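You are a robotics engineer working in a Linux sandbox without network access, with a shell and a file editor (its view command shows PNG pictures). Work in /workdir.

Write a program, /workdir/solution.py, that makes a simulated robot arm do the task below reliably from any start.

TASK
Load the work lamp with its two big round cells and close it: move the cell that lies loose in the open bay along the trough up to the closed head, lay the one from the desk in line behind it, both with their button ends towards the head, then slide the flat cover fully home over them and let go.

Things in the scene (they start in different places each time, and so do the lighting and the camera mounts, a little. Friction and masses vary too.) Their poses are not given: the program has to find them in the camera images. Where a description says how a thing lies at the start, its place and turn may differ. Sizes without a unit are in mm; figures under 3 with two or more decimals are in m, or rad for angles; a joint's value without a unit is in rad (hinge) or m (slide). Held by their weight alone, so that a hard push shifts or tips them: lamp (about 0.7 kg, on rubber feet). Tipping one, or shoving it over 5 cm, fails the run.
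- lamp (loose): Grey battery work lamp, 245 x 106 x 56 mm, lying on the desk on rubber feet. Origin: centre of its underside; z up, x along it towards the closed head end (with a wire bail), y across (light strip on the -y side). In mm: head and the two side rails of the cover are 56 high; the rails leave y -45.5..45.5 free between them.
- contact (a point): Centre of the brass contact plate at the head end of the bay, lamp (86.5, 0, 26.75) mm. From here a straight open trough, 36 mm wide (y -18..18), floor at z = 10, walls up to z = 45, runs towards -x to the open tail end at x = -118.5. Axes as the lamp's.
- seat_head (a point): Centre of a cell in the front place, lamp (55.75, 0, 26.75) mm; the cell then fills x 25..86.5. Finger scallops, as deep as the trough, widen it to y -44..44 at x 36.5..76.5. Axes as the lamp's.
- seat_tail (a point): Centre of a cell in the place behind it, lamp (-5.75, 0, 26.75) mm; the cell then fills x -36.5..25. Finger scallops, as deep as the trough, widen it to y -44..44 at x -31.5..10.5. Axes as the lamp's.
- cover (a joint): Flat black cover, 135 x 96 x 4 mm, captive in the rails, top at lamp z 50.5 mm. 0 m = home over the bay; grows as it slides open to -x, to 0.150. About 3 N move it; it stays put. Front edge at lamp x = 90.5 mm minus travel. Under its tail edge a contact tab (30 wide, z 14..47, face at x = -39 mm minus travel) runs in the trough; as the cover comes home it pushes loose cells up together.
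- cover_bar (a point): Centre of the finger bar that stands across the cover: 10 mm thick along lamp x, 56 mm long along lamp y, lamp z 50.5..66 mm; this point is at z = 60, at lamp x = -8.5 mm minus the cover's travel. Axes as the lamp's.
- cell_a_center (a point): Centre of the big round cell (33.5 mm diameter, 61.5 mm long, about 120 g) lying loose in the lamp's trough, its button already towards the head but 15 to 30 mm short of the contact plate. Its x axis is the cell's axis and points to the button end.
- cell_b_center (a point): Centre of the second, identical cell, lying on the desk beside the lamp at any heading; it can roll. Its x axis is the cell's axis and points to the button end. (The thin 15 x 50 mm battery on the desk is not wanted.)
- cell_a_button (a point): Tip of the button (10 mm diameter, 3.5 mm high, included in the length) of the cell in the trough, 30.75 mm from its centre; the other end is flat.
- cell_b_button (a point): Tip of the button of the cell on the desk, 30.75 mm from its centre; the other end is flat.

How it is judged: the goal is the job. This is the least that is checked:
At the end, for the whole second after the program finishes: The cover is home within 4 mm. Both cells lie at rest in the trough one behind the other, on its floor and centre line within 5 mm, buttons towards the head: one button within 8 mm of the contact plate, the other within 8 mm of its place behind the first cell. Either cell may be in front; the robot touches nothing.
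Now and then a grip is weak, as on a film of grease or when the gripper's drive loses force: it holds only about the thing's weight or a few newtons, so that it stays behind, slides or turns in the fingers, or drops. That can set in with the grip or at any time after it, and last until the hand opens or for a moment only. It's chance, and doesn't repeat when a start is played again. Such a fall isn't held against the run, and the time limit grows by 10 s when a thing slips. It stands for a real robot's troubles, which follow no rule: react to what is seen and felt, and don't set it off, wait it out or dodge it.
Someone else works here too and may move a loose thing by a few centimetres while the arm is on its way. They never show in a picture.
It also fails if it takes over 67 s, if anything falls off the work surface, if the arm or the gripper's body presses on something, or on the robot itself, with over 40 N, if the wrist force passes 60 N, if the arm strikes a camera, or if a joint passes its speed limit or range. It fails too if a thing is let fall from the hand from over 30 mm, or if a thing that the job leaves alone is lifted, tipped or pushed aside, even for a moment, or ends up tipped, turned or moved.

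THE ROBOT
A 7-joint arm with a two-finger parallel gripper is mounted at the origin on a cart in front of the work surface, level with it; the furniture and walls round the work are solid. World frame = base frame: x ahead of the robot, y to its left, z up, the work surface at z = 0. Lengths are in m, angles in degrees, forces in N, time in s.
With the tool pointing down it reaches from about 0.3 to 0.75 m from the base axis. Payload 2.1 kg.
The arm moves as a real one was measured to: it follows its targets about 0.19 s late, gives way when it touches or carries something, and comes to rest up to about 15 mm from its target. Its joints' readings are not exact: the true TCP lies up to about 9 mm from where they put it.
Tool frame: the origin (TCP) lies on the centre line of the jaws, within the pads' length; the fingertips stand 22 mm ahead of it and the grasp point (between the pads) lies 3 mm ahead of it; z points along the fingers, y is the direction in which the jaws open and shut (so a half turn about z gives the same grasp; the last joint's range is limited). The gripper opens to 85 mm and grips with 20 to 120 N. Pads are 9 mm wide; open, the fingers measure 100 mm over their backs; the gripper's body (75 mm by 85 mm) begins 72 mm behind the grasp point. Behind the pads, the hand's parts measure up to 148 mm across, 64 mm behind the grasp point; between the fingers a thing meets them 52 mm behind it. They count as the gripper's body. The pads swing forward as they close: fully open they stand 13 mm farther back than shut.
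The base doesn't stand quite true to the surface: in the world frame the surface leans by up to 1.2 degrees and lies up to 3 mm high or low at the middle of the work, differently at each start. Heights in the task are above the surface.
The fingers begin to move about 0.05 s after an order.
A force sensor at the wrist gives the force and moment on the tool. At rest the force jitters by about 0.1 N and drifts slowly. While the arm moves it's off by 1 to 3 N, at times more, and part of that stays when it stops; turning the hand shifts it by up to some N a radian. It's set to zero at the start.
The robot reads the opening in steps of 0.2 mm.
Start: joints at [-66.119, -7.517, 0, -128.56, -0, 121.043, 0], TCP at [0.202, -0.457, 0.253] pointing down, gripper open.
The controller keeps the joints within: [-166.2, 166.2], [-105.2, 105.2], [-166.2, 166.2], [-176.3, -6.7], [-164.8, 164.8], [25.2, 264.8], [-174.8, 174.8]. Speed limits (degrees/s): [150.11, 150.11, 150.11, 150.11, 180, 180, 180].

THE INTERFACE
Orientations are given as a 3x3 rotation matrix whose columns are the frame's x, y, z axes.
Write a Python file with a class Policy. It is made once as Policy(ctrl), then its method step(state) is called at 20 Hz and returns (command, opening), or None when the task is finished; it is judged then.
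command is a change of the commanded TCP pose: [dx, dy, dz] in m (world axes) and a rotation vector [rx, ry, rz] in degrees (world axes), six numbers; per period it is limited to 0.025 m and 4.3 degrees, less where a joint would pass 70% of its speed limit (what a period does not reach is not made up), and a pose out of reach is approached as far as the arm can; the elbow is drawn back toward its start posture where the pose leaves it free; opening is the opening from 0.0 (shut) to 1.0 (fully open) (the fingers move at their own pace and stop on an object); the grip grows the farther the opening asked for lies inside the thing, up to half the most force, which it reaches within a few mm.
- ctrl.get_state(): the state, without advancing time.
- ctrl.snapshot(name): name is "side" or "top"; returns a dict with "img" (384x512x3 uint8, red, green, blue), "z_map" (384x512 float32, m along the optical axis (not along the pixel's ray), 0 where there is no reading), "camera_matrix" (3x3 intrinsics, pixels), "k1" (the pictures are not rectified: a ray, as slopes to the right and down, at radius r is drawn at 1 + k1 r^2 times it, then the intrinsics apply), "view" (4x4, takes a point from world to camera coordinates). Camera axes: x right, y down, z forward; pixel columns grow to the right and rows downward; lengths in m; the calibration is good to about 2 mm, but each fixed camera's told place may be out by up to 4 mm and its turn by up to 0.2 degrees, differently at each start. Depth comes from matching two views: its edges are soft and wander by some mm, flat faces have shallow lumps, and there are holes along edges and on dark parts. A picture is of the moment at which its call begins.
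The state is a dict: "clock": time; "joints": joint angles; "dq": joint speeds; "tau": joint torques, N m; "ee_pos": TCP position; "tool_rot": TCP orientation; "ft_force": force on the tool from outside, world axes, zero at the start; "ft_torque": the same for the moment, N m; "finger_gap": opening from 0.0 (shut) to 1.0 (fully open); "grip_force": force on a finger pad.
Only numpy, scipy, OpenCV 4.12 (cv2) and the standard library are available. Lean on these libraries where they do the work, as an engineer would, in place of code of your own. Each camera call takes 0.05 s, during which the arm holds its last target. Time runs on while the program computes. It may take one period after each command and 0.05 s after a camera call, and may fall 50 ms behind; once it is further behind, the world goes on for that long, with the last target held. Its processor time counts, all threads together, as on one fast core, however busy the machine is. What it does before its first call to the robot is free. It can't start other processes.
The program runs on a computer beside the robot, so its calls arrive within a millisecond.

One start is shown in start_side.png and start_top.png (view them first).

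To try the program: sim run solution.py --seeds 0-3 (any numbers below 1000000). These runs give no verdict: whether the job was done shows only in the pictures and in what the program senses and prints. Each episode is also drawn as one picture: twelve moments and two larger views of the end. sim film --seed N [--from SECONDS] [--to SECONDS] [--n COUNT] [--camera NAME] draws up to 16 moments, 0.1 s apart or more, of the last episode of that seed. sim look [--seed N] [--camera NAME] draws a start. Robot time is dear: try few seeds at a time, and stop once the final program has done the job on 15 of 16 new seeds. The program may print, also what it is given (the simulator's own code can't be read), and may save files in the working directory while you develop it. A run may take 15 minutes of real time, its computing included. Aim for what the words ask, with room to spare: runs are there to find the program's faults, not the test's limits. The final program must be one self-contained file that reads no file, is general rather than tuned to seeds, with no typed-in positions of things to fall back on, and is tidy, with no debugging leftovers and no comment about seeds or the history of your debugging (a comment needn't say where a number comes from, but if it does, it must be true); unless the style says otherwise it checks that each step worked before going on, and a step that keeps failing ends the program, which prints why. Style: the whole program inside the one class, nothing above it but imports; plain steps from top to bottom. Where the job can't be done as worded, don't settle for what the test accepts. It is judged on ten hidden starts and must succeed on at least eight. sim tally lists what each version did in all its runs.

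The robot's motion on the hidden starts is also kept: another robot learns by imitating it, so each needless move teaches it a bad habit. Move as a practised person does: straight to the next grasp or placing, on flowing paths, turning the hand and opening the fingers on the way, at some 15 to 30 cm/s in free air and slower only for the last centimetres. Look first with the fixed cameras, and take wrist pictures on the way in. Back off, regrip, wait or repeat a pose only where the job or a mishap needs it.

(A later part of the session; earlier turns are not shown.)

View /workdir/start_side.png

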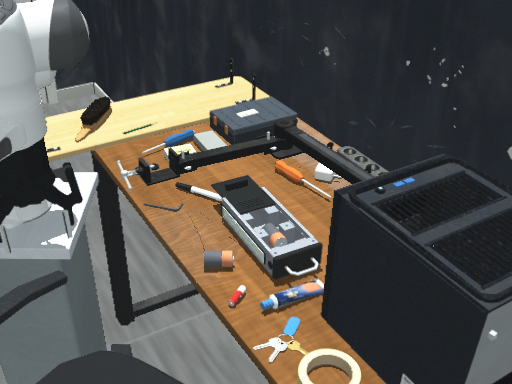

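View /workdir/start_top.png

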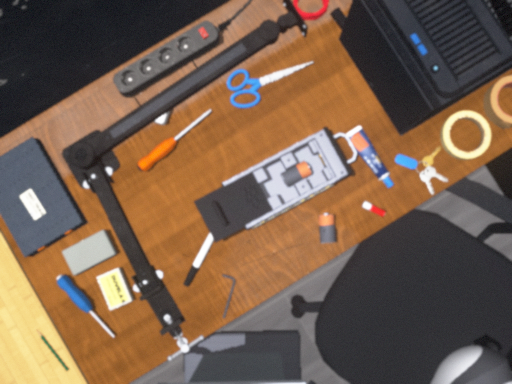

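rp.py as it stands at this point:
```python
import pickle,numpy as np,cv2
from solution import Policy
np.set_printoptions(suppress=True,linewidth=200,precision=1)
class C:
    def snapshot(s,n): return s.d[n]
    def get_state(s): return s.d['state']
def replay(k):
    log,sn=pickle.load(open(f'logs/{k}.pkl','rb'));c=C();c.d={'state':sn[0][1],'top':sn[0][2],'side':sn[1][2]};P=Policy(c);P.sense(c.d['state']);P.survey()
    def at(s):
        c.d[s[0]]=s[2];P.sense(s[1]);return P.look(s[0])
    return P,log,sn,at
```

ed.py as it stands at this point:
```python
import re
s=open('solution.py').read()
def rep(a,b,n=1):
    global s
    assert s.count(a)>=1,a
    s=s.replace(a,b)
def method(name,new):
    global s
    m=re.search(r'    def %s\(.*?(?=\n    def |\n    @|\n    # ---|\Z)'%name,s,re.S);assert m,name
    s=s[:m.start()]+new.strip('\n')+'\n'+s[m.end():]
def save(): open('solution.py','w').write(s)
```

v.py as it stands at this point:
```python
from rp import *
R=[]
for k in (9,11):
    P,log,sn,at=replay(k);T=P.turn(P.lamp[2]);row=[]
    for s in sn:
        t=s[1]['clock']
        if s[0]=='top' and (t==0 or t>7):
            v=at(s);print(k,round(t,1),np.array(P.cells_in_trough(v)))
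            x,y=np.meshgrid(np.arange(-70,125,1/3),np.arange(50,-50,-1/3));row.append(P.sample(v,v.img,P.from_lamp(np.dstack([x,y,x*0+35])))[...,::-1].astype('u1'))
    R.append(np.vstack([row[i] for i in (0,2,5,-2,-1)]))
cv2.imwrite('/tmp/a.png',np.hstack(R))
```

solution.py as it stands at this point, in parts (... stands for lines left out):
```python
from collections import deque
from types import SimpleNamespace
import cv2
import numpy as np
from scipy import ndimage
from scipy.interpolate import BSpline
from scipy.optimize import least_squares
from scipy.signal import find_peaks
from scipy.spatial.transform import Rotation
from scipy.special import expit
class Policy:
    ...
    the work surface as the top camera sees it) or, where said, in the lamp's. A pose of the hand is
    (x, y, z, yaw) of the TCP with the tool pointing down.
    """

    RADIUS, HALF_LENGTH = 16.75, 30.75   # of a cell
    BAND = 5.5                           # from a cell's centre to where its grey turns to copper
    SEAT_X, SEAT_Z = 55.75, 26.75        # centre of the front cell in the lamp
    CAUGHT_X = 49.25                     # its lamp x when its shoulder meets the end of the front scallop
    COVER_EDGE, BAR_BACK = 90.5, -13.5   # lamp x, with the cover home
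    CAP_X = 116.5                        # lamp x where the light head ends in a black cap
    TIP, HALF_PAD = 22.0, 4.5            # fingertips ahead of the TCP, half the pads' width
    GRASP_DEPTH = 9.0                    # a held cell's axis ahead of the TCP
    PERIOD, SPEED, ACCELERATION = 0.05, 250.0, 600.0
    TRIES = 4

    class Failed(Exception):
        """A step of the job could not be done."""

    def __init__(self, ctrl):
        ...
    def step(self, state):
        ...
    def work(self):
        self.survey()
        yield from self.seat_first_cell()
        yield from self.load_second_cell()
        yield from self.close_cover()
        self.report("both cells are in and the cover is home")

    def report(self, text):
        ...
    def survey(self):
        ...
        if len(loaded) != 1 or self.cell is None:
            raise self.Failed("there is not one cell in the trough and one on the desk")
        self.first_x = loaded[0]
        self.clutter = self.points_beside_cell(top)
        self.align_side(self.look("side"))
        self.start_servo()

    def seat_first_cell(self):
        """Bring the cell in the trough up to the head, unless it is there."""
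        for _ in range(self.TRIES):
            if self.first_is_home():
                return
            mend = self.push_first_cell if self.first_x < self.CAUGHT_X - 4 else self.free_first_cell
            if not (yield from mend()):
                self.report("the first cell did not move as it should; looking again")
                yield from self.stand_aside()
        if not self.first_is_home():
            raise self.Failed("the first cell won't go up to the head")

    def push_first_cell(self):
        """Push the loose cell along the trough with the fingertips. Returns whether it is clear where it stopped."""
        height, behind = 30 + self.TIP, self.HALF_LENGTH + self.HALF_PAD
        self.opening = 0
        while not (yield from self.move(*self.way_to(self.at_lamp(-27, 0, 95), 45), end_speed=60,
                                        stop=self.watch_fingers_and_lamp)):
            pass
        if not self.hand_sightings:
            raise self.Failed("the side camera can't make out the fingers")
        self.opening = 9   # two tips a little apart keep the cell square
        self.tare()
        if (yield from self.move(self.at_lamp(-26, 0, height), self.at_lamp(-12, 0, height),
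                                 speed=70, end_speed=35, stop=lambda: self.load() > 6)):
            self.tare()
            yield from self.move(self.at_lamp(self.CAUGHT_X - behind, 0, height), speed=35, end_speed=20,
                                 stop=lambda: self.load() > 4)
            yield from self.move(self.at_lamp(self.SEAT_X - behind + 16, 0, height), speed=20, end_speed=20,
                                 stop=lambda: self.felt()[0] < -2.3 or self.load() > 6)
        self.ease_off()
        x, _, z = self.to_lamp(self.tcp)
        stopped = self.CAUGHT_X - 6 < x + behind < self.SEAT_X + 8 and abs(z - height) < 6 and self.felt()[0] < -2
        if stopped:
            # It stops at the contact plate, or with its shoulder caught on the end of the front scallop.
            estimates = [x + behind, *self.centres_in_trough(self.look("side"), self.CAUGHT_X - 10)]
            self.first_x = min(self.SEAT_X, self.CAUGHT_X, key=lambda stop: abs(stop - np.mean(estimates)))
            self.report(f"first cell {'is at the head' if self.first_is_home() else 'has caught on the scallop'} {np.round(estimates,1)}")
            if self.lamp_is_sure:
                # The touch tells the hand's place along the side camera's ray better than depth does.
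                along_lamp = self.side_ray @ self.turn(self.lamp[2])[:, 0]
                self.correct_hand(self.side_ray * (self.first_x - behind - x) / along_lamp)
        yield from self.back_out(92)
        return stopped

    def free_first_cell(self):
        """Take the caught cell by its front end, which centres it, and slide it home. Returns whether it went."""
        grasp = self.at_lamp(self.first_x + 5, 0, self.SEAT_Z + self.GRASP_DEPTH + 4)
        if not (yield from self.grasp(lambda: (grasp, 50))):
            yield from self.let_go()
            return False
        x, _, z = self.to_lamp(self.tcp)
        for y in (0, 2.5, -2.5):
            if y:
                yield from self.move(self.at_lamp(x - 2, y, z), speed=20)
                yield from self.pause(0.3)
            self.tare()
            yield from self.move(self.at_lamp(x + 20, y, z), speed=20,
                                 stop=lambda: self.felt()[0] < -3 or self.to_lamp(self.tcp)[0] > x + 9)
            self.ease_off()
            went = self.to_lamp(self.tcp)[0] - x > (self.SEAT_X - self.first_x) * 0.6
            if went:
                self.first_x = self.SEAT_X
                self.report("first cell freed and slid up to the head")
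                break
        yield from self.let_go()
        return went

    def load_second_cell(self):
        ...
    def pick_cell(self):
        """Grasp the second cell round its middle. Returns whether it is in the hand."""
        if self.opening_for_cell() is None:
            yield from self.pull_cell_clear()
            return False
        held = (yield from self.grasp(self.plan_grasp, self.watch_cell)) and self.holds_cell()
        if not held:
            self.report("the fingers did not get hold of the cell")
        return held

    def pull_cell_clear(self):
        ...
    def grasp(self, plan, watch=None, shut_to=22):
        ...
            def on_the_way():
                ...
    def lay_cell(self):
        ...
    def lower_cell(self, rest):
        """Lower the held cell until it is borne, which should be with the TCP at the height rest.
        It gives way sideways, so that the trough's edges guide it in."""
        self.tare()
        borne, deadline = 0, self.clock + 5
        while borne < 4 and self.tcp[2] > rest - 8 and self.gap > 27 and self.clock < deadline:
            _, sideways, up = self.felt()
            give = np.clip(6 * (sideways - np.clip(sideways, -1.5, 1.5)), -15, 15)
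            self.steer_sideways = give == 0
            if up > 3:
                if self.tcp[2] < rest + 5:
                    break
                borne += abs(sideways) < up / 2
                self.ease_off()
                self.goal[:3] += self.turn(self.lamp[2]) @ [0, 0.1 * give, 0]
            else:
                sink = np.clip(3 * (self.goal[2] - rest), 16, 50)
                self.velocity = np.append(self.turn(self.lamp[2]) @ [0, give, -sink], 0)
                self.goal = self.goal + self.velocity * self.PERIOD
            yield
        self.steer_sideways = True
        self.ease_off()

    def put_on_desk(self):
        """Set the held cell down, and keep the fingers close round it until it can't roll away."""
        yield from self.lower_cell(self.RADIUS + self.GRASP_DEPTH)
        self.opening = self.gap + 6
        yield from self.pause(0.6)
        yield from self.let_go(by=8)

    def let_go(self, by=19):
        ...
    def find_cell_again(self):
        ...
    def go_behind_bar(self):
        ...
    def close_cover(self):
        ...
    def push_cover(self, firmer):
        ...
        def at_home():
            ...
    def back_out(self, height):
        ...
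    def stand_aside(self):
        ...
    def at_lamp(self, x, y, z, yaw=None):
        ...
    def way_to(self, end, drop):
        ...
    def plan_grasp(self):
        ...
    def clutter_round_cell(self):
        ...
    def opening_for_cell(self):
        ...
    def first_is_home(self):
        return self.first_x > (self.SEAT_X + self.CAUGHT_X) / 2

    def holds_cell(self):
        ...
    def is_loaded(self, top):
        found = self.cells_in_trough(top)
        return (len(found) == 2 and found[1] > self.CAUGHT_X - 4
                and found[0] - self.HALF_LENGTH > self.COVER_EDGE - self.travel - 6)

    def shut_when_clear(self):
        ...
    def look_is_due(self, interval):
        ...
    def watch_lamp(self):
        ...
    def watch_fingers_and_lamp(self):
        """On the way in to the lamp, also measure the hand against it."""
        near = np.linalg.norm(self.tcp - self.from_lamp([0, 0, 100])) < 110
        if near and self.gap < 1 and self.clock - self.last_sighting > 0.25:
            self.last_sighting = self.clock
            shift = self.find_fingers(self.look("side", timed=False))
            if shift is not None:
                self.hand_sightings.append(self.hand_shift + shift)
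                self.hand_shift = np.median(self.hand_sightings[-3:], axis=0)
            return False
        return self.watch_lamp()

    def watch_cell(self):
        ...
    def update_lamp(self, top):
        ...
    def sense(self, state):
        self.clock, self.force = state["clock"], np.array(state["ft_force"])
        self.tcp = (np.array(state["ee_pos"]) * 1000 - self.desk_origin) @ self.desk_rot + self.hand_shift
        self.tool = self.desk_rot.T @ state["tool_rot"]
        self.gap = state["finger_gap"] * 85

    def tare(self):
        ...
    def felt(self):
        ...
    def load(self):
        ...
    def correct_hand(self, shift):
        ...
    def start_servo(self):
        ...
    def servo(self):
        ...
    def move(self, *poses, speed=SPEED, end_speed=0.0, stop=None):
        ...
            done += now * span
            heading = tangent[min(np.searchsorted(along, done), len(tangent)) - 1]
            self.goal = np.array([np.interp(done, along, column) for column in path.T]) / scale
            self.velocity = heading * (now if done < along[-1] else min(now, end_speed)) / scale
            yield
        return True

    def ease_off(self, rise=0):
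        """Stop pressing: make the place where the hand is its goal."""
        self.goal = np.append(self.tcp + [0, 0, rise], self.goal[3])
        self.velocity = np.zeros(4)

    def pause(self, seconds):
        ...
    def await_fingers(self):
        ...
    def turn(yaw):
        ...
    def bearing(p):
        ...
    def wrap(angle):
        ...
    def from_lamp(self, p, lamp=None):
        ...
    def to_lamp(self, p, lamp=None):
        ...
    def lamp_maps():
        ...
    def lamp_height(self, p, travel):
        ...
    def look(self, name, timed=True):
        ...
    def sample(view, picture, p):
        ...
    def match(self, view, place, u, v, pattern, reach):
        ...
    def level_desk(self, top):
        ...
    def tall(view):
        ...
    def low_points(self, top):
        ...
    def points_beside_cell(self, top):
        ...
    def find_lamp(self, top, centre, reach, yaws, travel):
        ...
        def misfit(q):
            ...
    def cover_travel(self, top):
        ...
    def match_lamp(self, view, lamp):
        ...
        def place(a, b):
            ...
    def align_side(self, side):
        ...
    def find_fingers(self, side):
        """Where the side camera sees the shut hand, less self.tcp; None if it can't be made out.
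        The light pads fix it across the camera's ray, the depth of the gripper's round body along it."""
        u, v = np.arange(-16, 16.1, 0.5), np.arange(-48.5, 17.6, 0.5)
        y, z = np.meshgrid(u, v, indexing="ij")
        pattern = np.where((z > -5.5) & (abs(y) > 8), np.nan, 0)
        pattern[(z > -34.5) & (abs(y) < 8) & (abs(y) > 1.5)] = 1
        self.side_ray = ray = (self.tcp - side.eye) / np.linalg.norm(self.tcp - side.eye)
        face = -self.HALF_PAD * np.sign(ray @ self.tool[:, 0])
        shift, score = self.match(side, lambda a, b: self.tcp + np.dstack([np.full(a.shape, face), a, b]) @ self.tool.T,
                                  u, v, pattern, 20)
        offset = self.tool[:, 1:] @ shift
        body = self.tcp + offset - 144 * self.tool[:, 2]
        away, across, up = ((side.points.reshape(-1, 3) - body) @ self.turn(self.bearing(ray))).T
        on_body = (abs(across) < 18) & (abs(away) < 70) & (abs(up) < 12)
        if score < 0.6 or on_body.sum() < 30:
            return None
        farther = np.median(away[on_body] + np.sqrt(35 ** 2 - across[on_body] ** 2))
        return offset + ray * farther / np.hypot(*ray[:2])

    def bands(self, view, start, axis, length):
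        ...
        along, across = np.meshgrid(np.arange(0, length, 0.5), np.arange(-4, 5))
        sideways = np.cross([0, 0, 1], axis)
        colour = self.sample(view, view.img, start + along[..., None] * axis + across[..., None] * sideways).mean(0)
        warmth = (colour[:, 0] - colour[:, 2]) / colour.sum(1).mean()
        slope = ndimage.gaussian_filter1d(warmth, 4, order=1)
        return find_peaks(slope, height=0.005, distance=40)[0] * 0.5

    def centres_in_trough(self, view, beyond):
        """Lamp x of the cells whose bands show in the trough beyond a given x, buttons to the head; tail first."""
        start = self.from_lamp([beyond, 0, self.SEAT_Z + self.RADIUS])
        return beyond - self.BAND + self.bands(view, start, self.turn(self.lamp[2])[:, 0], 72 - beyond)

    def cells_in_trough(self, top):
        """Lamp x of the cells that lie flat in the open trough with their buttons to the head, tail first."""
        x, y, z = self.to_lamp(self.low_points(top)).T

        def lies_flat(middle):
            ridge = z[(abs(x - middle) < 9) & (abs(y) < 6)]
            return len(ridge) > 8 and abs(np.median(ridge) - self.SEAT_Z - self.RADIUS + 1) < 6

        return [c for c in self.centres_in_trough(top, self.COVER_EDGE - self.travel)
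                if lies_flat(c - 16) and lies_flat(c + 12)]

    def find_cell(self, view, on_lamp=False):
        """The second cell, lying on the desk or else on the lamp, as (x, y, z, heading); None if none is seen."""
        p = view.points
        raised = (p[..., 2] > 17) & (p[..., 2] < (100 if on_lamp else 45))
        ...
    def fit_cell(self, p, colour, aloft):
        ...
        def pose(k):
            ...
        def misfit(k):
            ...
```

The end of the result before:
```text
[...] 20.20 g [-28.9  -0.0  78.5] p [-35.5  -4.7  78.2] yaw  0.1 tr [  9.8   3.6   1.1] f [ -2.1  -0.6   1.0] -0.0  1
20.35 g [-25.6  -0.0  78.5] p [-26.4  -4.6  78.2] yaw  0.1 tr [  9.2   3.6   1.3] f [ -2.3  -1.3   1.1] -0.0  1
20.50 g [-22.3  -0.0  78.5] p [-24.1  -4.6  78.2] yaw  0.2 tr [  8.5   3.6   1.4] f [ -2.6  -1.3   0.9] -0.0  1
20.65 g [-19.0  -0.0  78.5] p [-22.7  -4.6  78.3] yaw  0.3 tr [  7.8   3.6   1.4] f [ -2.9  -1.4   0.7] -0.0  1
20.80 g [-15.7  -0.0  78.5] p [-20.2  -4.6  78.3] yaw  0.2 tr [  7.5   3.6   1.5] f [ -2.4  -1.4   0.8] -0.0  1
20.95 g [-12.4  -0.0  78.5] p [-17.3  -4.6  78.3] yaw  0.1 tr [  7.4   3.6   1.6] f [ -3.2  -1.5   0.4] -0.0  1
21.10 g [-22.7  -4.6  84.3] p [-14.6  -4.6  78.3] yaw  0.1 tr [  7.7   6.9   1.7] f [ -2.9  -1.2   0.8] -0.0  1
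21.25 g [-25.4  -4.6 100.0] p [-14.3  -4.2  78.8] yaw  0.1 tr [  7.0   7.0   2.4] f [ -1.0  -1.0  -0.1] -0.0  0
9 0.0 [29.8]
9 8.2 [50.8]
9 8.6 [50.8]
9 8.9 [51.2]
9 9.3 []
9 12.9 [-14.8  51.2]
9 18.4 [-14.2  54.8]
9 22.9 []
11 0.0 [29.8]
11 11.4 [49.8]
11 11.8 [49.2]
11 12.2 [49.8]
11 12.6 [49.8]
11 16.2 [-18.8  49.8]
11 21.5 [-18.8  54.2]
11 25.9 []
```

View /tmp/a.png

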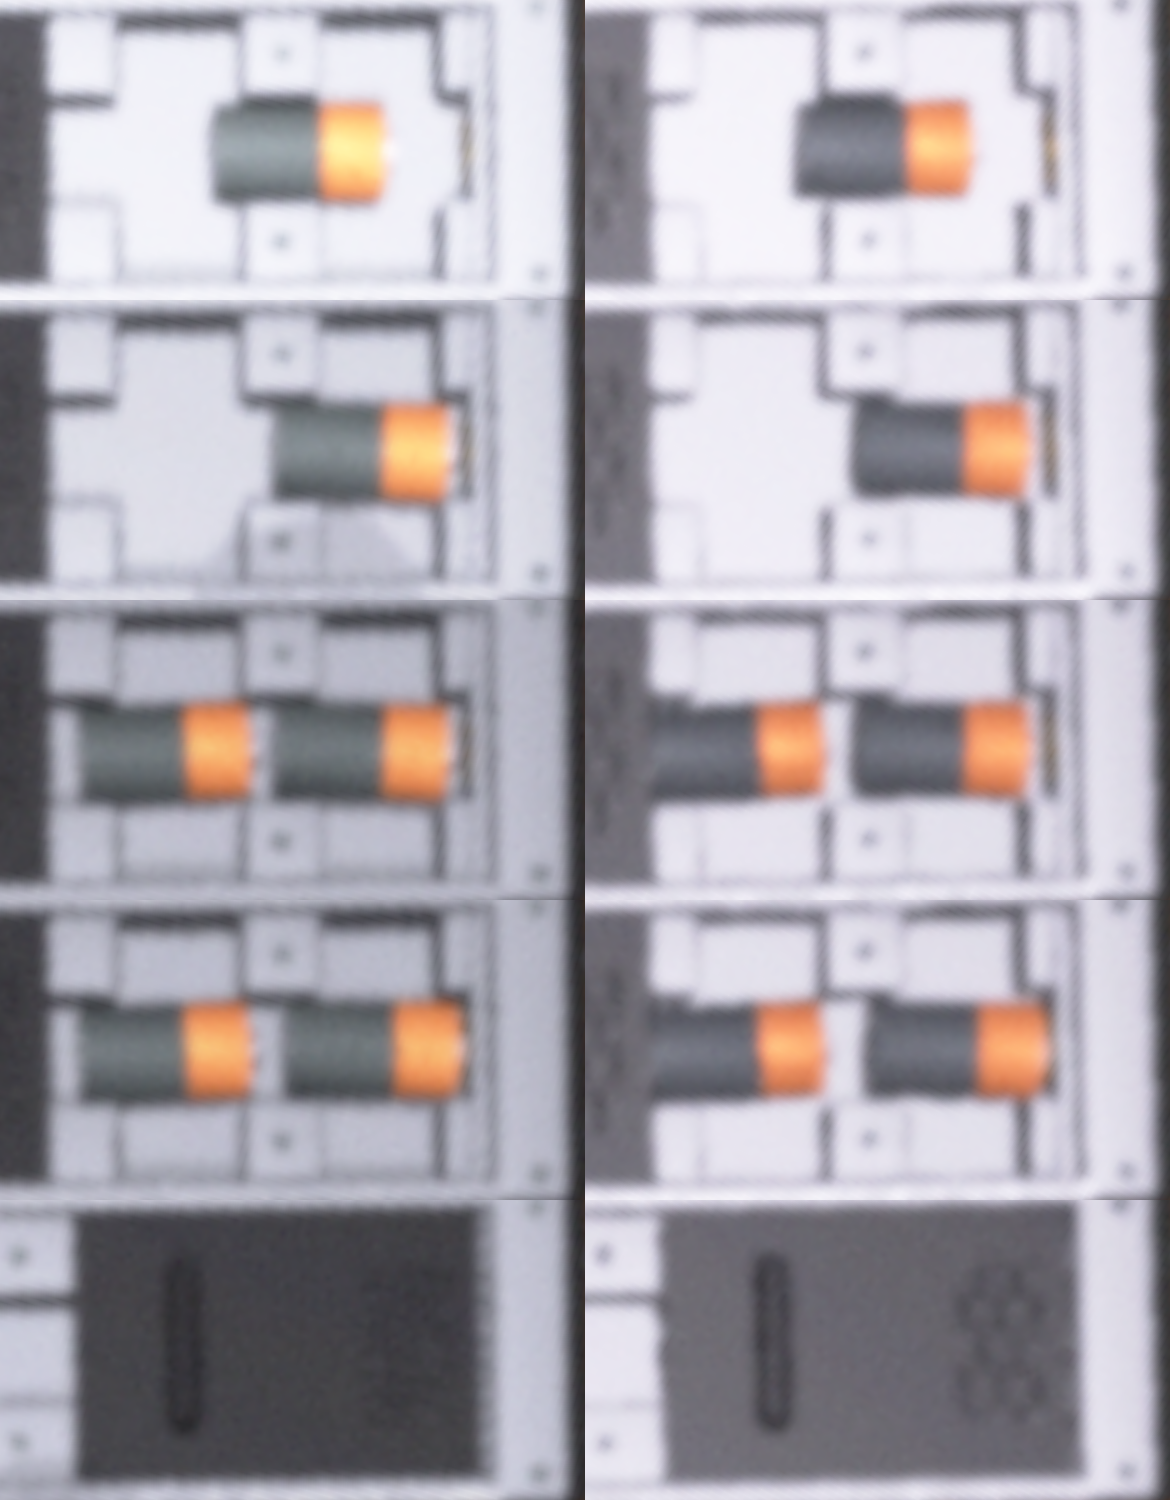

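```bash
cd /workdir; cat > exp.py <<'E'
_B2=Policy
class Policy(_B2):
    def work(s):
        s.survey(); s.opening=48
        def w():
            if np.linalg.norm(s.tcp-s.from_lamp([53,0,100]))<120 and s.look_is_due(.25): s.look('side')
        yield from s.move(*s.way_to(s.at_lamp(53,0,90),45),stop=w); yield from s.pause(.3); s.look('side')
        s.opening=0; yield from s.move(s.at_lamp(-25,0,105)); yield from s.pause(.6)
        s.find_fingers(s.look('side'))
E
cat solution.py devtail.py exp.py > dev.py; sim run dev.py --seeds 0-3 | grep -v peaks; cat > v.py <<'E'
from rp import *
R=[]
for k in range(12,16):
    P,log,sn,at=replay(k);row=[];ref=P.find_fingers(at(sn[-1]))
    for s in sn[2:-1]:
            v=at(s)
            y,z=np.meshgrid(np.arange(-50,50,.25),np.arange(-65,35,.25));im=P.sample(v,v.img*1.5,P.tcp+ref+np.dstack([y*0+9.5,y,z])@P.tool.T)[...,::-1].clip(0,255).astype('u1').copy()
            for a in (-1,1): cv2.rectangle(im,(200+a*24*4,23*4),(200+a*126,(65-3)*4),(0,0,255))
            row.append(im)
    R.append(np.hstack(row[-3:]))
cv2.imwrite('/tmp/a.png',np.vstack(R))
E
python3 v.py
```

View /tmp/a.png

```text
seed 0: ran (6.33 s, 0.28 s of it while the program computed)
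  printed:
       fingers 5.0 [ 1.2  2.7 -6.4] [-24.  -1. 104.]
    log 13 lamp [599.2  10.6 -77.2] travel 147 A 37.5 cell [479. -76.  17.  45.] hs [0. 0. 0.]
seed 1: ran (6.27 s, 0.27 s of it while the program computed)
  printed:
       fingers 4.9 [-3.5  8.8 -6.9] [-25.  -2. 104.]
    log 14 lamp [600.4 -39.1 -53.5] travel 142 A 30.8 cell [ 461.  -81.   17. -111.] hs [0. 0. 0.]
seed 2: ran (6.07 s, 0.28 s of it while the program computed)
  printed:
       fingers 4.7 [1.7 2.4 1.2] [-24.  -1. 104.]
    log 15 lamp [ 621.6 -107.8  -75.6] travel 144 A 35.0 cell [ 490. -166.   17. -100.] hs [0. 0. 0.]
seed 3: ran (6.1 s, 0.3 s of it while the program computed)
  printed:
       fingers 4.8 [-1.  -1.5 -3.3] [-25.  -2. 104.]
    log 12 lamp [ 617.9 -127.   -63.3] travel 140 A 29.8 cell [ 466. -158.   17.  -89.] hs [0. 0. 0.]
seed 0 drawn, picture: /workdir/pics/film_29_0.png
seed 1 drawn, picture: /workdir/pics/film_29_1.png
seed 2 drawn, picture: /workdir/pics/film_29_2.png
seed 3 drawn, picture: /workdir/pics/film_29_3.png
4 run
```

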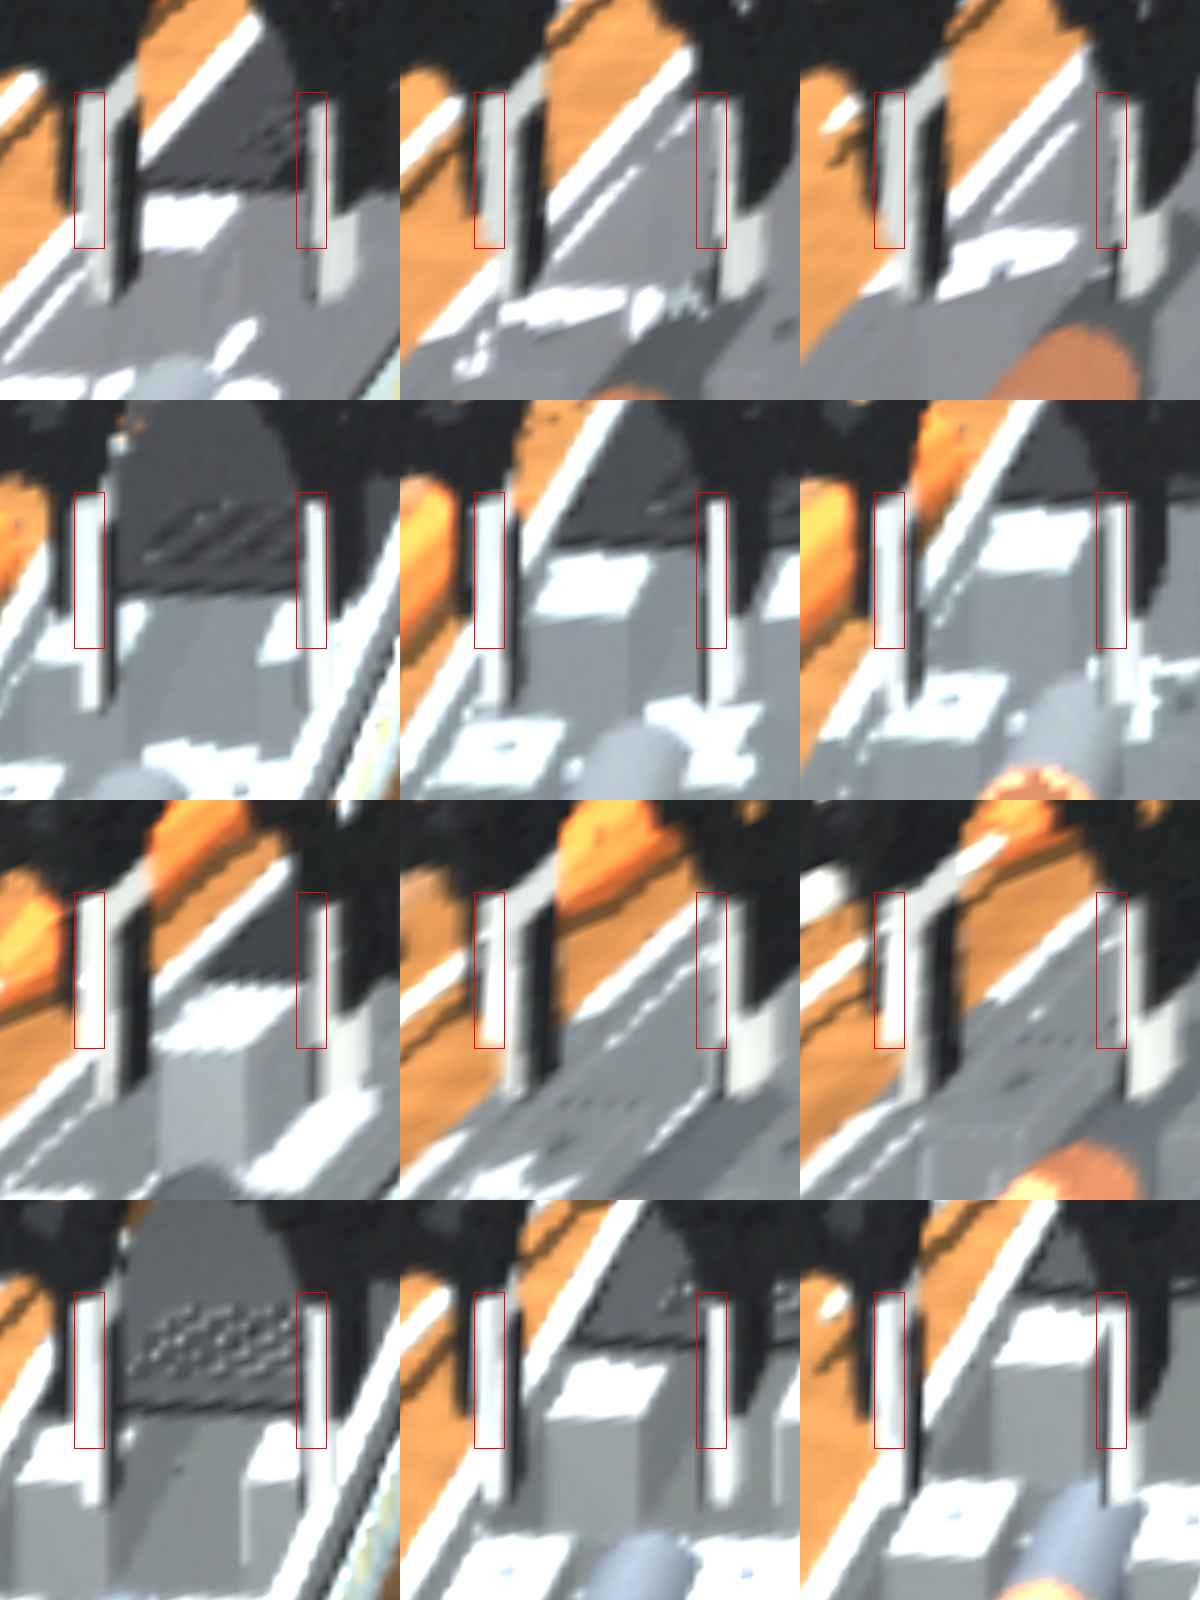

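```bash
cd /workdir; cat > e4.py <<'E'
from ed import *
method('seat_first_cell','''
    def seat_first_cell(self):
        """Bring the cell in the trough up to the head, unless it is there."""
        for _ in range(self.TRIES):
            if self.first_is_home():
                return
            went = (yield from self.grip_first_cell()) and (yield from self.slide_first_cell())
            yield from self.let_go()
            if not went:
                self.report("the first cell was not felt to reach the head; taking a look")
                yield from self.stand_aside()
        if not self.first_is_home():
            raise self.Failed("the first cell won't go up to the head")
''')
method('push_first_cell','''
    def grip_first_cell(self):
        """Grip the loose cell with the fingertips at the very back of the front scallops, which leaves them
        room for its whole way. Returns whether it is held."""
        height, back = 27.5 + self.TIP, self.SCALLOP_BACK + self.HALF_PAD
        self.opening = self.SIGHTING_GAP
        while not (yield from self.move(*self.way_to(self.at_lamp(back + 13, 0, 92), 45), end_speed=60,
                                        stop=self.watch_fingers_and_lamp)):
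            pass
        if not self.hand_sightings:
            raise self.Failed("the side camera can't make out the fingers")
        self.tare()
        if (yield from self.move(self.at_lamp(back + 13, 0, height), self.at_lamp(back + 6, 0, height),
                                 speed=70, end_speed=18, stop=lambda: self.load() > 5)):
            self.tare()
            yield from self.move(self.at_lamp(back - 18, 0, height), speed=18,
                                 stop=lambda: self.felt()[0] > 1.7 or self.load() > 5)
        x, _, z = self.to_lamp(self.tcp)
        if abs(x - back) > 9 or abs(z - height) > 6 or self.felt()[0] < 1.7:
            self.ease_off()
            return False
        if self.lamp_is_sure:
            # The touch on the scallops' wall tells the hand's place along the camera's ray better than depth does.
            self.correct_hand(self.side_ray * (back - x) / (self.side_ray @ self.turn(self.lamp[2])[:, 0]))
            self.report(f"hand found {x - back:+.1f} mm from where it was seen")
        self.ease_off()
        self.goal[:3] += self.turn(self.lamp[2]) @ [1.5, 0, 0]
        self.opening = 24
        yield from self.await_fingers()
        return self.gap > 26
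''')
method('free_first_cell','''
    def slide_first_cell(self):
        """Slide the gripped cell up to the contact plate. Its shoulder can catch on the end of a scallop,
        6.5 mm short of there; it is then worked sideways until it goes in. Returns whether it got there."""
        start, stroke = self.to_lamp(self.tcp)[0], self.SEAT_X - self.first_x
        way, deadline = 0, self.clock + 6
        self.tare()
        while self.clock < deadline:
            here, goal = self.to_lamp(self.tcp), self.to_lamp(self.goal[:3])
            left, (ahead, sideways, _) = stroke - (here[0] - start), self.felt()
            if left < -3.5 or (left < 3.5 and ahead < -2):
                break
            if left > 3.5 and (ahead < -2 or (way and ahead < -1)):
                way = np.sign(sideways) if not way or sideways * way < -2 else way
                self.goal[:3] = self.from_lamp([here[0] + 0.5 * (ahead + 2), *goal[1:]])
                self.steer_sideways = False
                self.glide(0, 14 * way, 0)
            else:
                self.glide(np.clip(2.5 * (stroke - goal[0] + start), 16, 45), self.give_way(), 0)
            yield
        self.steer_sideways = True
        self.ease_off()
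        arrived = abs(left) < 3.5 and self.grip > 10
        if arrived:
            self.report(f"first cell slid up to the head ({-left:+.1f} mm from the way expected, {way} {here.round(1)})")
            self.first_x = self.SEAT_X
        return arrived
''')
rep("""            give = np.clip(6 * (sideways - np.clip(sideways, -1.5, 1.5)), -15, 15)
            self.steer_sideways = give == 0
""","""            give = self.give_way()
""")
rep("""                self.goal[:3] += self.turn(self.lamp[2]) @ [0, 0.1 * give, 0]
            else:
                sink = np.clip(3 * (self.goal[2] - rest), 16, 50)
                self.velocity = np.append(self.turn(self.lamp[2]) @ [0, give, -sink], 0)
                self.goal = self.goal + self.velocity * self.PERIOD
""","""                self.glide(0, 2 * give, 0)
            else:
                self.glide(0, give, -np.clip(3 * (self.goal[2] - rest), 16, 50))
""")
rep("""    def ease_off(""","""    def glide(self, *velocity):
        \"\"\"Advance the goal for one period at a velocity given along the lamp's axes.\"\"\"
        self.velocity = np.append(self.turn(self.lamp[2]) @ velocity, 0)
        self.goal = self.goal + self.velocity * self.PERIOD

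    def give_way(self):
        \"\"\"The speed across the lamp that yields to a force from the side; the servo does not resist it.\"\"\"
        sideways = self.felt()[1]
        self.steer_sideways = abs(sideways) < 1.5
        return np.clip(6 * (sideways - np.clip(sideways, -1.5, 1.5)), -15, 15)

    def ease_off(""")
rep("""        self.gap = state["finger_gap"] * 85""","""        self.gap, self.grip = state["finger_gap"] * 85, state["grip_force"]""")
rep("""    CAUGHT_X = 49.25                     # its lamp x when its shoulder meets the end of the front scallop
""","""    SCALLOP_BACK = 36.5                  # lamp x where the front scallops begin
""")
rep("    GRASP_DEPTH = 9.0","    SIGHTING_GAP = 48.0                  # the opening at which the side camera measures the hand\n    GRASP_DEPTH = 9.0")
rep("self.first_x > (self.SEAT_X + self.CAUGHT_X) / 2","self.first_x > self.SEAT_X - 3.5")
rep("found[1] > self.CAUGHT_X - 4","found[1] > self.SEAT_X - 12")
rep("self.from_lamp([0, 0, 100])) < 110","self.from_lamp([self.SEAT_X, 0, 100])) < 120")
rep("near and self.gap < 1 and","near and abs(self.gap - self.SIGHTING_GAP) < 1 and")
rep("sees the shut hand","sees the hand")
rep("""        u, v = np.arange(-16, 16.1, 0.5), np.arange(-48.5, 17.6, 0.5)
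        y, z = np.meshgrid(u, v, indexing="ij")
        pattern = np.where((z > -5.5) & (abs(y) > 8), np.nan, 0)
        pattern[(z > -34.5) & (abs(y) < 8) & (abs(y) > 1.5)] = 1
""","""        # The edges of the pads' wide upper parts, light between black carriers, in the plane that faces the camera.
        u, v = np.arange(-38, 38.1, 0.5), np.arange(-52, -8, 0.5)
        y, z = np.meshgrid(u, v, indexing="ij")
        out = abs(y) - self.SIGHTING_GAP / 2
        pattern = np.where((out > 2) & (out < 12) & (z < -17), 0.0, np.nan)
        pattern[(out > 2) & (out < 7.5) & (z > -41.3)] = 1
""")
rep("face = -self.HALF_PAD * np.sign","face = -10 * np.sign")
rep("""                                  u, v, pattern, 20)""","""                                  u, v, pattern, 18)""")
method('centres_in_trough','@@');rep("@@\n\n","")
rep("""        return [c for c in self.centres_in_trough(top, self.COVER_EDGE - self.travel)
                if lies_flat(c - 16) and lies_flat(c + 12)]""","""        edge = self.COVER_EDGE - self.travel
        start = self.from_lamp([edge, 0, self.SEAT_Z + self.RADIUS])
        centres = edge - self.BAND + self.bands(top, start, self.turn(self.lamp[2])[:, 0], 72 - edge)
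        return [c for c in centres if lies_flat(c - 16) and lies_flat(c + 12)]""")
rep("""            yield from self.let_go()
            if not went""","""            yield from self.let_go(to=50)
            if not went""")
method('let_go','''
    def let_go(self, to):
        self.opening = to
        deadline = self.clock + 0.5
        while self.gap < to - 8 and self.clock < deadline:
            yield
''')
rep("yield from self.let_go(by=8)","yield from self.let_go(to=min(self.gap + 8, 85))")
rep("""        else:
            yield from self.let_go()""","""        else:
            yield from self.let_go(to=80)""")
rep("yield from self.let_go()","yield from self.let_go(to=50)")
rep("""        held = (yield from self.grasp(self.plan_grasp, self.watch_cell)) and self.holds_cell()
""","""        held = (yield from self.grasp(self.plan_grasp, self.watch_cell)) and self.holds_cell()
""")
save()
E
python3 e4.py; cat > v.py <<'E'
from rp import *
import solution
for k in range(12,16):
    P,log,sn,at=replay(k);m=P.match
    def mm(*a):
        r=m(*a);print('   %.2f'%r[1],end='');return r
    P.match=mm
    for s in sn[2:-1]: v=at(s);print(k,P.find_fingers(v),P.to_lamp(P.tcp))
E
python3 v.py
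```

```text
   0.8912 [-1.2  0.8 -5.5] [  60.1 -100.8  147.5]
   0.8812 [-2.4  1.3 -6.3] [ 54.7 -45.3 124.7]
   0.8912 [-2.9  0.2 -5.2] [48.6 -6.  97.6]
   0.8912 [-3.  -0.5 -5.2] [56.1  1.2 89.3]
   0.9113 [ 2.5  3.2 -8. ] [102.7 -87.4 144.2]
   0.9313 [ 1.1  2.7 -7.5] [ 73.2 -40.  122.8]
   0.9213 [ 1.   5.5 -9.2] [50.8 -7.1 97.4]
   0.9113 [ 1.   5.4 -9.2] [54.9  2.2 88.6]
   0.9014 [-4.4  7.  -7.3] [  56.2 -104.6  143.6]
   0.8814 [-5.5  6.8 -7.5] [ 53.  -47.8 123.1]
   0.8714 [-6.3  6.  -7.2] [48.3 -6.5 97.9]
   0.8614 [-6.6  5.7 -7.3] [55.9  1.2 89. ]
   0.9115 [ 1.9  1.3 -0. ] [ 84.3 -99.2 147.2]
   0.9115 [1.  0.5 1.3] [ 65.9 -46.5 125.3]
   0.9115 [1.2 2.3 0.6] [50.4 -8.1 98.8]
   0.9015 [1.2 1.7 0.5] [55.6  1.7 89.1]
```

```bash
cd /workdir; sed -i 's/z > -41.3/z > -40.3/' solution.py; cat solution.py devtail.py > dev.py; sim run dev.py --seeds 3-8 | grep -v drawn
```

```text
seed 3: ran (48.54 s, 0.44 s of it while the program computed)
  peaks (forces smoothed over 0.04 s; joint_speed as a share of its limit): {'wrist_N': 14.38, 'joint_speed': 0.38}
  printed:
       fingers 2.5 [-1.3  0.6 -4.3] [  60. -100.  149.]
       fingers 2.8 [-2.5  0.9 -5. ] [ 55. -34. 119.]
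      4.3 s  hand found +5.6 mm from where it was seen
     10.8 s  the first cell was not felt to reach the head; taking a look
       fingers 13.9 [-1.9  0.7 -5.7] [-29. -58. 144.]
       fingers 14.2 [-2.4 -0.5 -4.3] [ 28. -20. 121.]
     15.7 s  hand found +4.2 mm from where it was seen
     22.2 s  the first cell was not felt to reach the head; taking a look
       fingers 25.2 [-2.3 -1.2 -4.6] [-27. -59. 143.]
       fingers 25.5 [-2.5  0.8 -5.6] [ 30. -21. 121.]
     27.2 s  hand found +5.4 mm from where it was seen
     33.7 s  the first cell was not felt to reach the head; taking a look
     36.2 s  the lamp is seen 3 mm from where it was
       fingers 36.7 [-2.1 -0.6 -4.9] [-28. -59. 148.]
       fingers 37.0 [-2.7 -0.6 -4.5] [ 29. -20. 133.]
     38.5 s  hand found +6.4 mm from where it was seen
     45.0 s  the first cell was not felt to reach the head; taking a look
    Stopped at 47.1 s: the first cell won't go up to the head
    log 17 lamp [ 617.9 -127.   -63.3] travel 140 A 50.8 cell [ 466. -158.   17.  -89.] hs [-1.5  7.1 -9.8]
seed 4: ran (20.65 s, 0.35 s of it while the program computed)
  peaks (forces smoothed over 0.04 s; joint_speed as a share of its limit): {'wrist_N': 4.44, 'joint_speed': 0.35}
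  printed:
       fingers 2.5 [-4.6  2.5 -2.6] [ 88. -90. 144.]
       fingers 2.8 [-5.6  2.  -2. ] [ 62. -32. 117.]
      4.1 s  the first cell was not felt to reach the head; taking a look
       fingers 7.1 [-5.5  2.5 -3.6] [ -7. -62. 142.]
       fingers 7.4 [-6.2  0.8 -1.6] [ 35. -14. 112.]
      8.6 s  the first cell was not felt to reach the head; taking a look
       fingers 11.5 [-5.6  0.7 -2.2] [ -2. -64. 141.]
       fingers 11.8 [-5.5  2.4 -3.2] [ 41. -16. 112.]
     12.8 s  the first cell was not felt to reach the head; taking a look
       fingers 15.7 [-5.7 -0.2 -1.6] [ -5. -63. 141.]
       fingers 16.0 [-5.6  1.1 -2.4] [ 38. -15. 112.]
     17.2 s  the first cell was not felt to reach the head; taking a look
    Stopped at 19.2 s: the first cell won't go up to the head
    log 16 lamp [605.1 -82.3 -76.1] travel 145 A 30.8 cell [ 480. -124.   17. -101.] hs [-5.6  1.1 -2.4]
seed 5: ran (47.99 s, 0.39 s of it while the program computed)
  peaks (forces smoothed over 0.04 s; joint_speed as a share of its limit): {'wrist_N': 11.2, 'joint_speed': 0.35}
  printed:
       fingers 2.8 [-3.6  2.8 -2.1] [ 87. -95. 146.]
       fingers 3.1 [-4.3  5.5 -3.4] [ 61. -33. 118.]
      4.6 s  hand found +5.4 mm from where it was seen
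     11.1 s  the first cell was not felt to reach the head; taking a look
       fingers 14.1 [-4.1  4.9 -3.6] [ -4. -63. 141.]
       fingers 14.4 [-4.6  4.  -3. ] [ 40. -16. 113.]
     15.7 s  hand found +3.9 mm from where it was seen
     22.2 s  the first cell was not felt to reach the head; taking a look
       fingers 25.2 [-4.5  4.5 -4.4] [ -2. -64. 141.]
       fingers 25.5 [-4.9  5.7 -3.9] [ 42. -17. 113.]
     26.8 s  hand found +4.2 mm from where it was seen
     33.3 s  the first cell was not felt to reach the head; taking a look
       fingers 36.3 [-4.4  5.5 -4.2] [ -3. -63. 141.]
       fingers 36.6 [-4.5  5.4 -4.1] [ 41. -16. 113.]
     38.0 s  hand found +3.1 mm from where it was seen
     44.5 s  the first cell was not felt to reach the head; taking a look
    Stopped at 46.6 s: the first cell won't go up to the head
    log 18 lamp [622.8 -20.5 -70.9] travel 139 A 49.2 cell [ 516. -127.   17.  -94.] hs [-4.2  9.  -6.2]
seed 6: ran (47.72 s, 0.37 s of it while the program computed)
  peaks (forces smoothed over 0.04 s; joint_speed as a share of its limit): {'wrist_N': 11.48, 'joint_speed': 0.34}
  printed:
       fingers 2.7 [-1.3  0.2 -3.9] [  91. -105.  146.]
       fingers 3.0 [-2.6  0.7 -4.6] [ 66. -40. 120.]
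      4.5 s  hand found +6.9 mm from where it was seen
     11.0 s  the first cell was not felt to reach the head; taking a look
       fingers 14.0 [-2.   2.2 -5.8] [ -4. -63. 142.]
       fingers 14.3 [-1.9  1.7 -5.7] [ 41. -17. 114.]
     15.5 s  hand found +5.2 mm from where it was seen
     22.1 s  the first cell was not felt to reach the head; taking a look
       fingers 25.1 [-2.2  0.8 -5. ] [ -3. -63. 142.]
       fingers 25.4 [-2.6  0.6 -5.2] [ 42. -16. 113.]
     26.6 s  hand found +6.5 mm from where it was seen
     33.1 s  the first cell was not felt to reach the head; taking a look
       fingers 36.1 [-2.3  1.6 -5.6] [ -3. -63. 142.]
       fingers 36.4 [-2.3  0.2 -4.9] [ 43. -17. 114.]
     37.7 s  hand found +6.7 mm from where it was seen
     44.2 s  the first cell was not felt to reach the head; taking a look
    Stopped at 46.3 s: the first cell won't go up to the head
    log 19 lamp [608.5   4.1 -68.3] travel 150 A 50.8 cell [449. -18.  17. 128.] hs [-1.5  8.2 -9.8]
seed 7: ran (67.36 s, 0.46 s of it while the program computed)
  peaks (forces smoothed over 0.04 s; joint_speed as a share of its limit): {'wrist_N': 10.05, 'joint_speed': 0.37}
  printed:
       fingers 2.6 [-0.4  1.2 -1.4] [  88. -104.  149.]
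       fingers 2.9 [-1.7  2.2 -2.2] [ 63. -38. 122.]
      4.3 s  hand found +7.7 mm from where it was seen
     10.8 s  the first cell was not felt to reach the head; taking a look
     12.9 s  the lamp is seen 4 mm from where it was
       fingers 13.8 [-1.2 -0.1 -1.3] [ -8. -64. 142.]
       fingers 14.1 [-1.5  2.9 -3. ] [ 39. -18. 117.]
     15.3 s  hand found +7.6 mm from where it was seen
     17.7 s  first cell slid up to the head (-3.1 mm from the way expected, -1.0 [44.8 11.1 45.5])
     21.5 s  the lamp is seen 8 mm from where it was
     24.6 s  the cell does not go into the trough; putting it back for a new grip
       fingers 30.2 [ 0.9  1.  -1.8] [-13. -86. 146.]
       fingers 30.6 [-0.1  2.9 -2.9] [ 22. -47. 139.]
       fingers 30.9 [-1.4  3.7 -3.6] [ 44. -14. 117.]
     32.2 s  hand found +6.9 mm from where it was seen
     33.9 s  first cell slid up to the head (-3.5 mm from the way expected, 1.0 [42.4  8.3 45.7])
     37.7 s  the lamp is seen 5 mm from where it was
     41.5 s  second cell set down (+2.0 mm from the expected height)
     43.3 s  both cells lie in the trough
       fingers 44.3 [-2.2  2.5 -3.2] [-46.  -8. 144.]
       fingers 44.6 [-1.8  3.2 -2.9] [ 26. -10. 131.]
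     46.0 s  hand found +6.6 mm from where it was seen
     52.6 s  the first cell was not felt to reach the head; taking a look
     54.6 s  the lamp is seen 3 mm from where it was
       fingers 55.5 [-1.4  2.7 -3. ] [ -9. -65. 142.]
       fingers 55.8 [-1.7  3.4 -3.4] [ 39. -20. 117.]
     57.1 s  hand found +5.8 mm from where it was seen
     59.0 s  first cell slid up to the head (-3.3 mm from the way expected, 1.0 [43.4  7.5 47. ])
     60.9 s  the lamp is seen 5 mm from where it was
     63.9 s  cover pushed (+0.1 mm from where it should stop)
     65.8 s  the lamp is seen 8 mm from where it was
     65.8 s  the cover is seen 0.0 mm open
     65.8 s  both cells are in and the cover is home
    log 20 lamp [624.6 -43.8 -71.6] travel 138 A 52.2 cell [ 481.  -40.   17. -142.] hs [-0.9  9.7 -6.9]
seed 8: ran (43.28 s, 0.33 s of it while the program computed)
  peaks (forces smoothed over 0.04 s; joint_speed as a share of its limit): {'wrist_N': 12.89, 'joint_speed': 0.35}
  printed:
       fingers 2.6 [-3.8  2.1  0.1] [  68. -105.  145.]
       fingers 2.9 [-4.6  2.9 -0.2] [ 54. -37. 121.]
      4.4 s  hand found +6.3 mm from where it was seen
     10.9 s  the first cell was not felt to reach the head; taking a look
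       fingers 14.0 [-4.6  4.8 -1.1] [-25. -59. 144.]
       fingers 14.3 [-4.6  2.2  0.2] [ 31. -19. 120.]
     15.7 s  hand found +4.6 mm from where it was seen
     22.2 s  the first cell was not felt to reach the head; taking a look
     24.3 s  the lamp is seen 4 mm from where it was
       fingers 25.2 [-4.7  3.2 -0.3] [-25. -61. 144.]
       fingers 25.5 [-5.   3.7 -1.3] [ 31. -20. 120.]
     27.0 s  hand found +4.7 mm from where it was seen
     33.5 s  the first cell was not felt to reach the head; taking a look
     36.0 s  the lamp is seen 3 mm from where it was
       fingers 36.5 [-4.8  3.3 -0.7] [-24. -59. 149.]
       fingers 36.8 [-4.8  3.2 -0.7] [ 32. -19. 131.]
     38.3 s  hand found +5.6 mm from where it was seen
     39.7 s  the first cell was not felt to reach the head; taking a look
    Stopped at 41.9 s: the first cell won't go up to the head
    log 21 lamp [585.1 -31.5 -58. ] travel 148 A 49.2 cell [ 460. -117.   17. -159.] hs [-4.3 10.3 -5. ]
6 run
```

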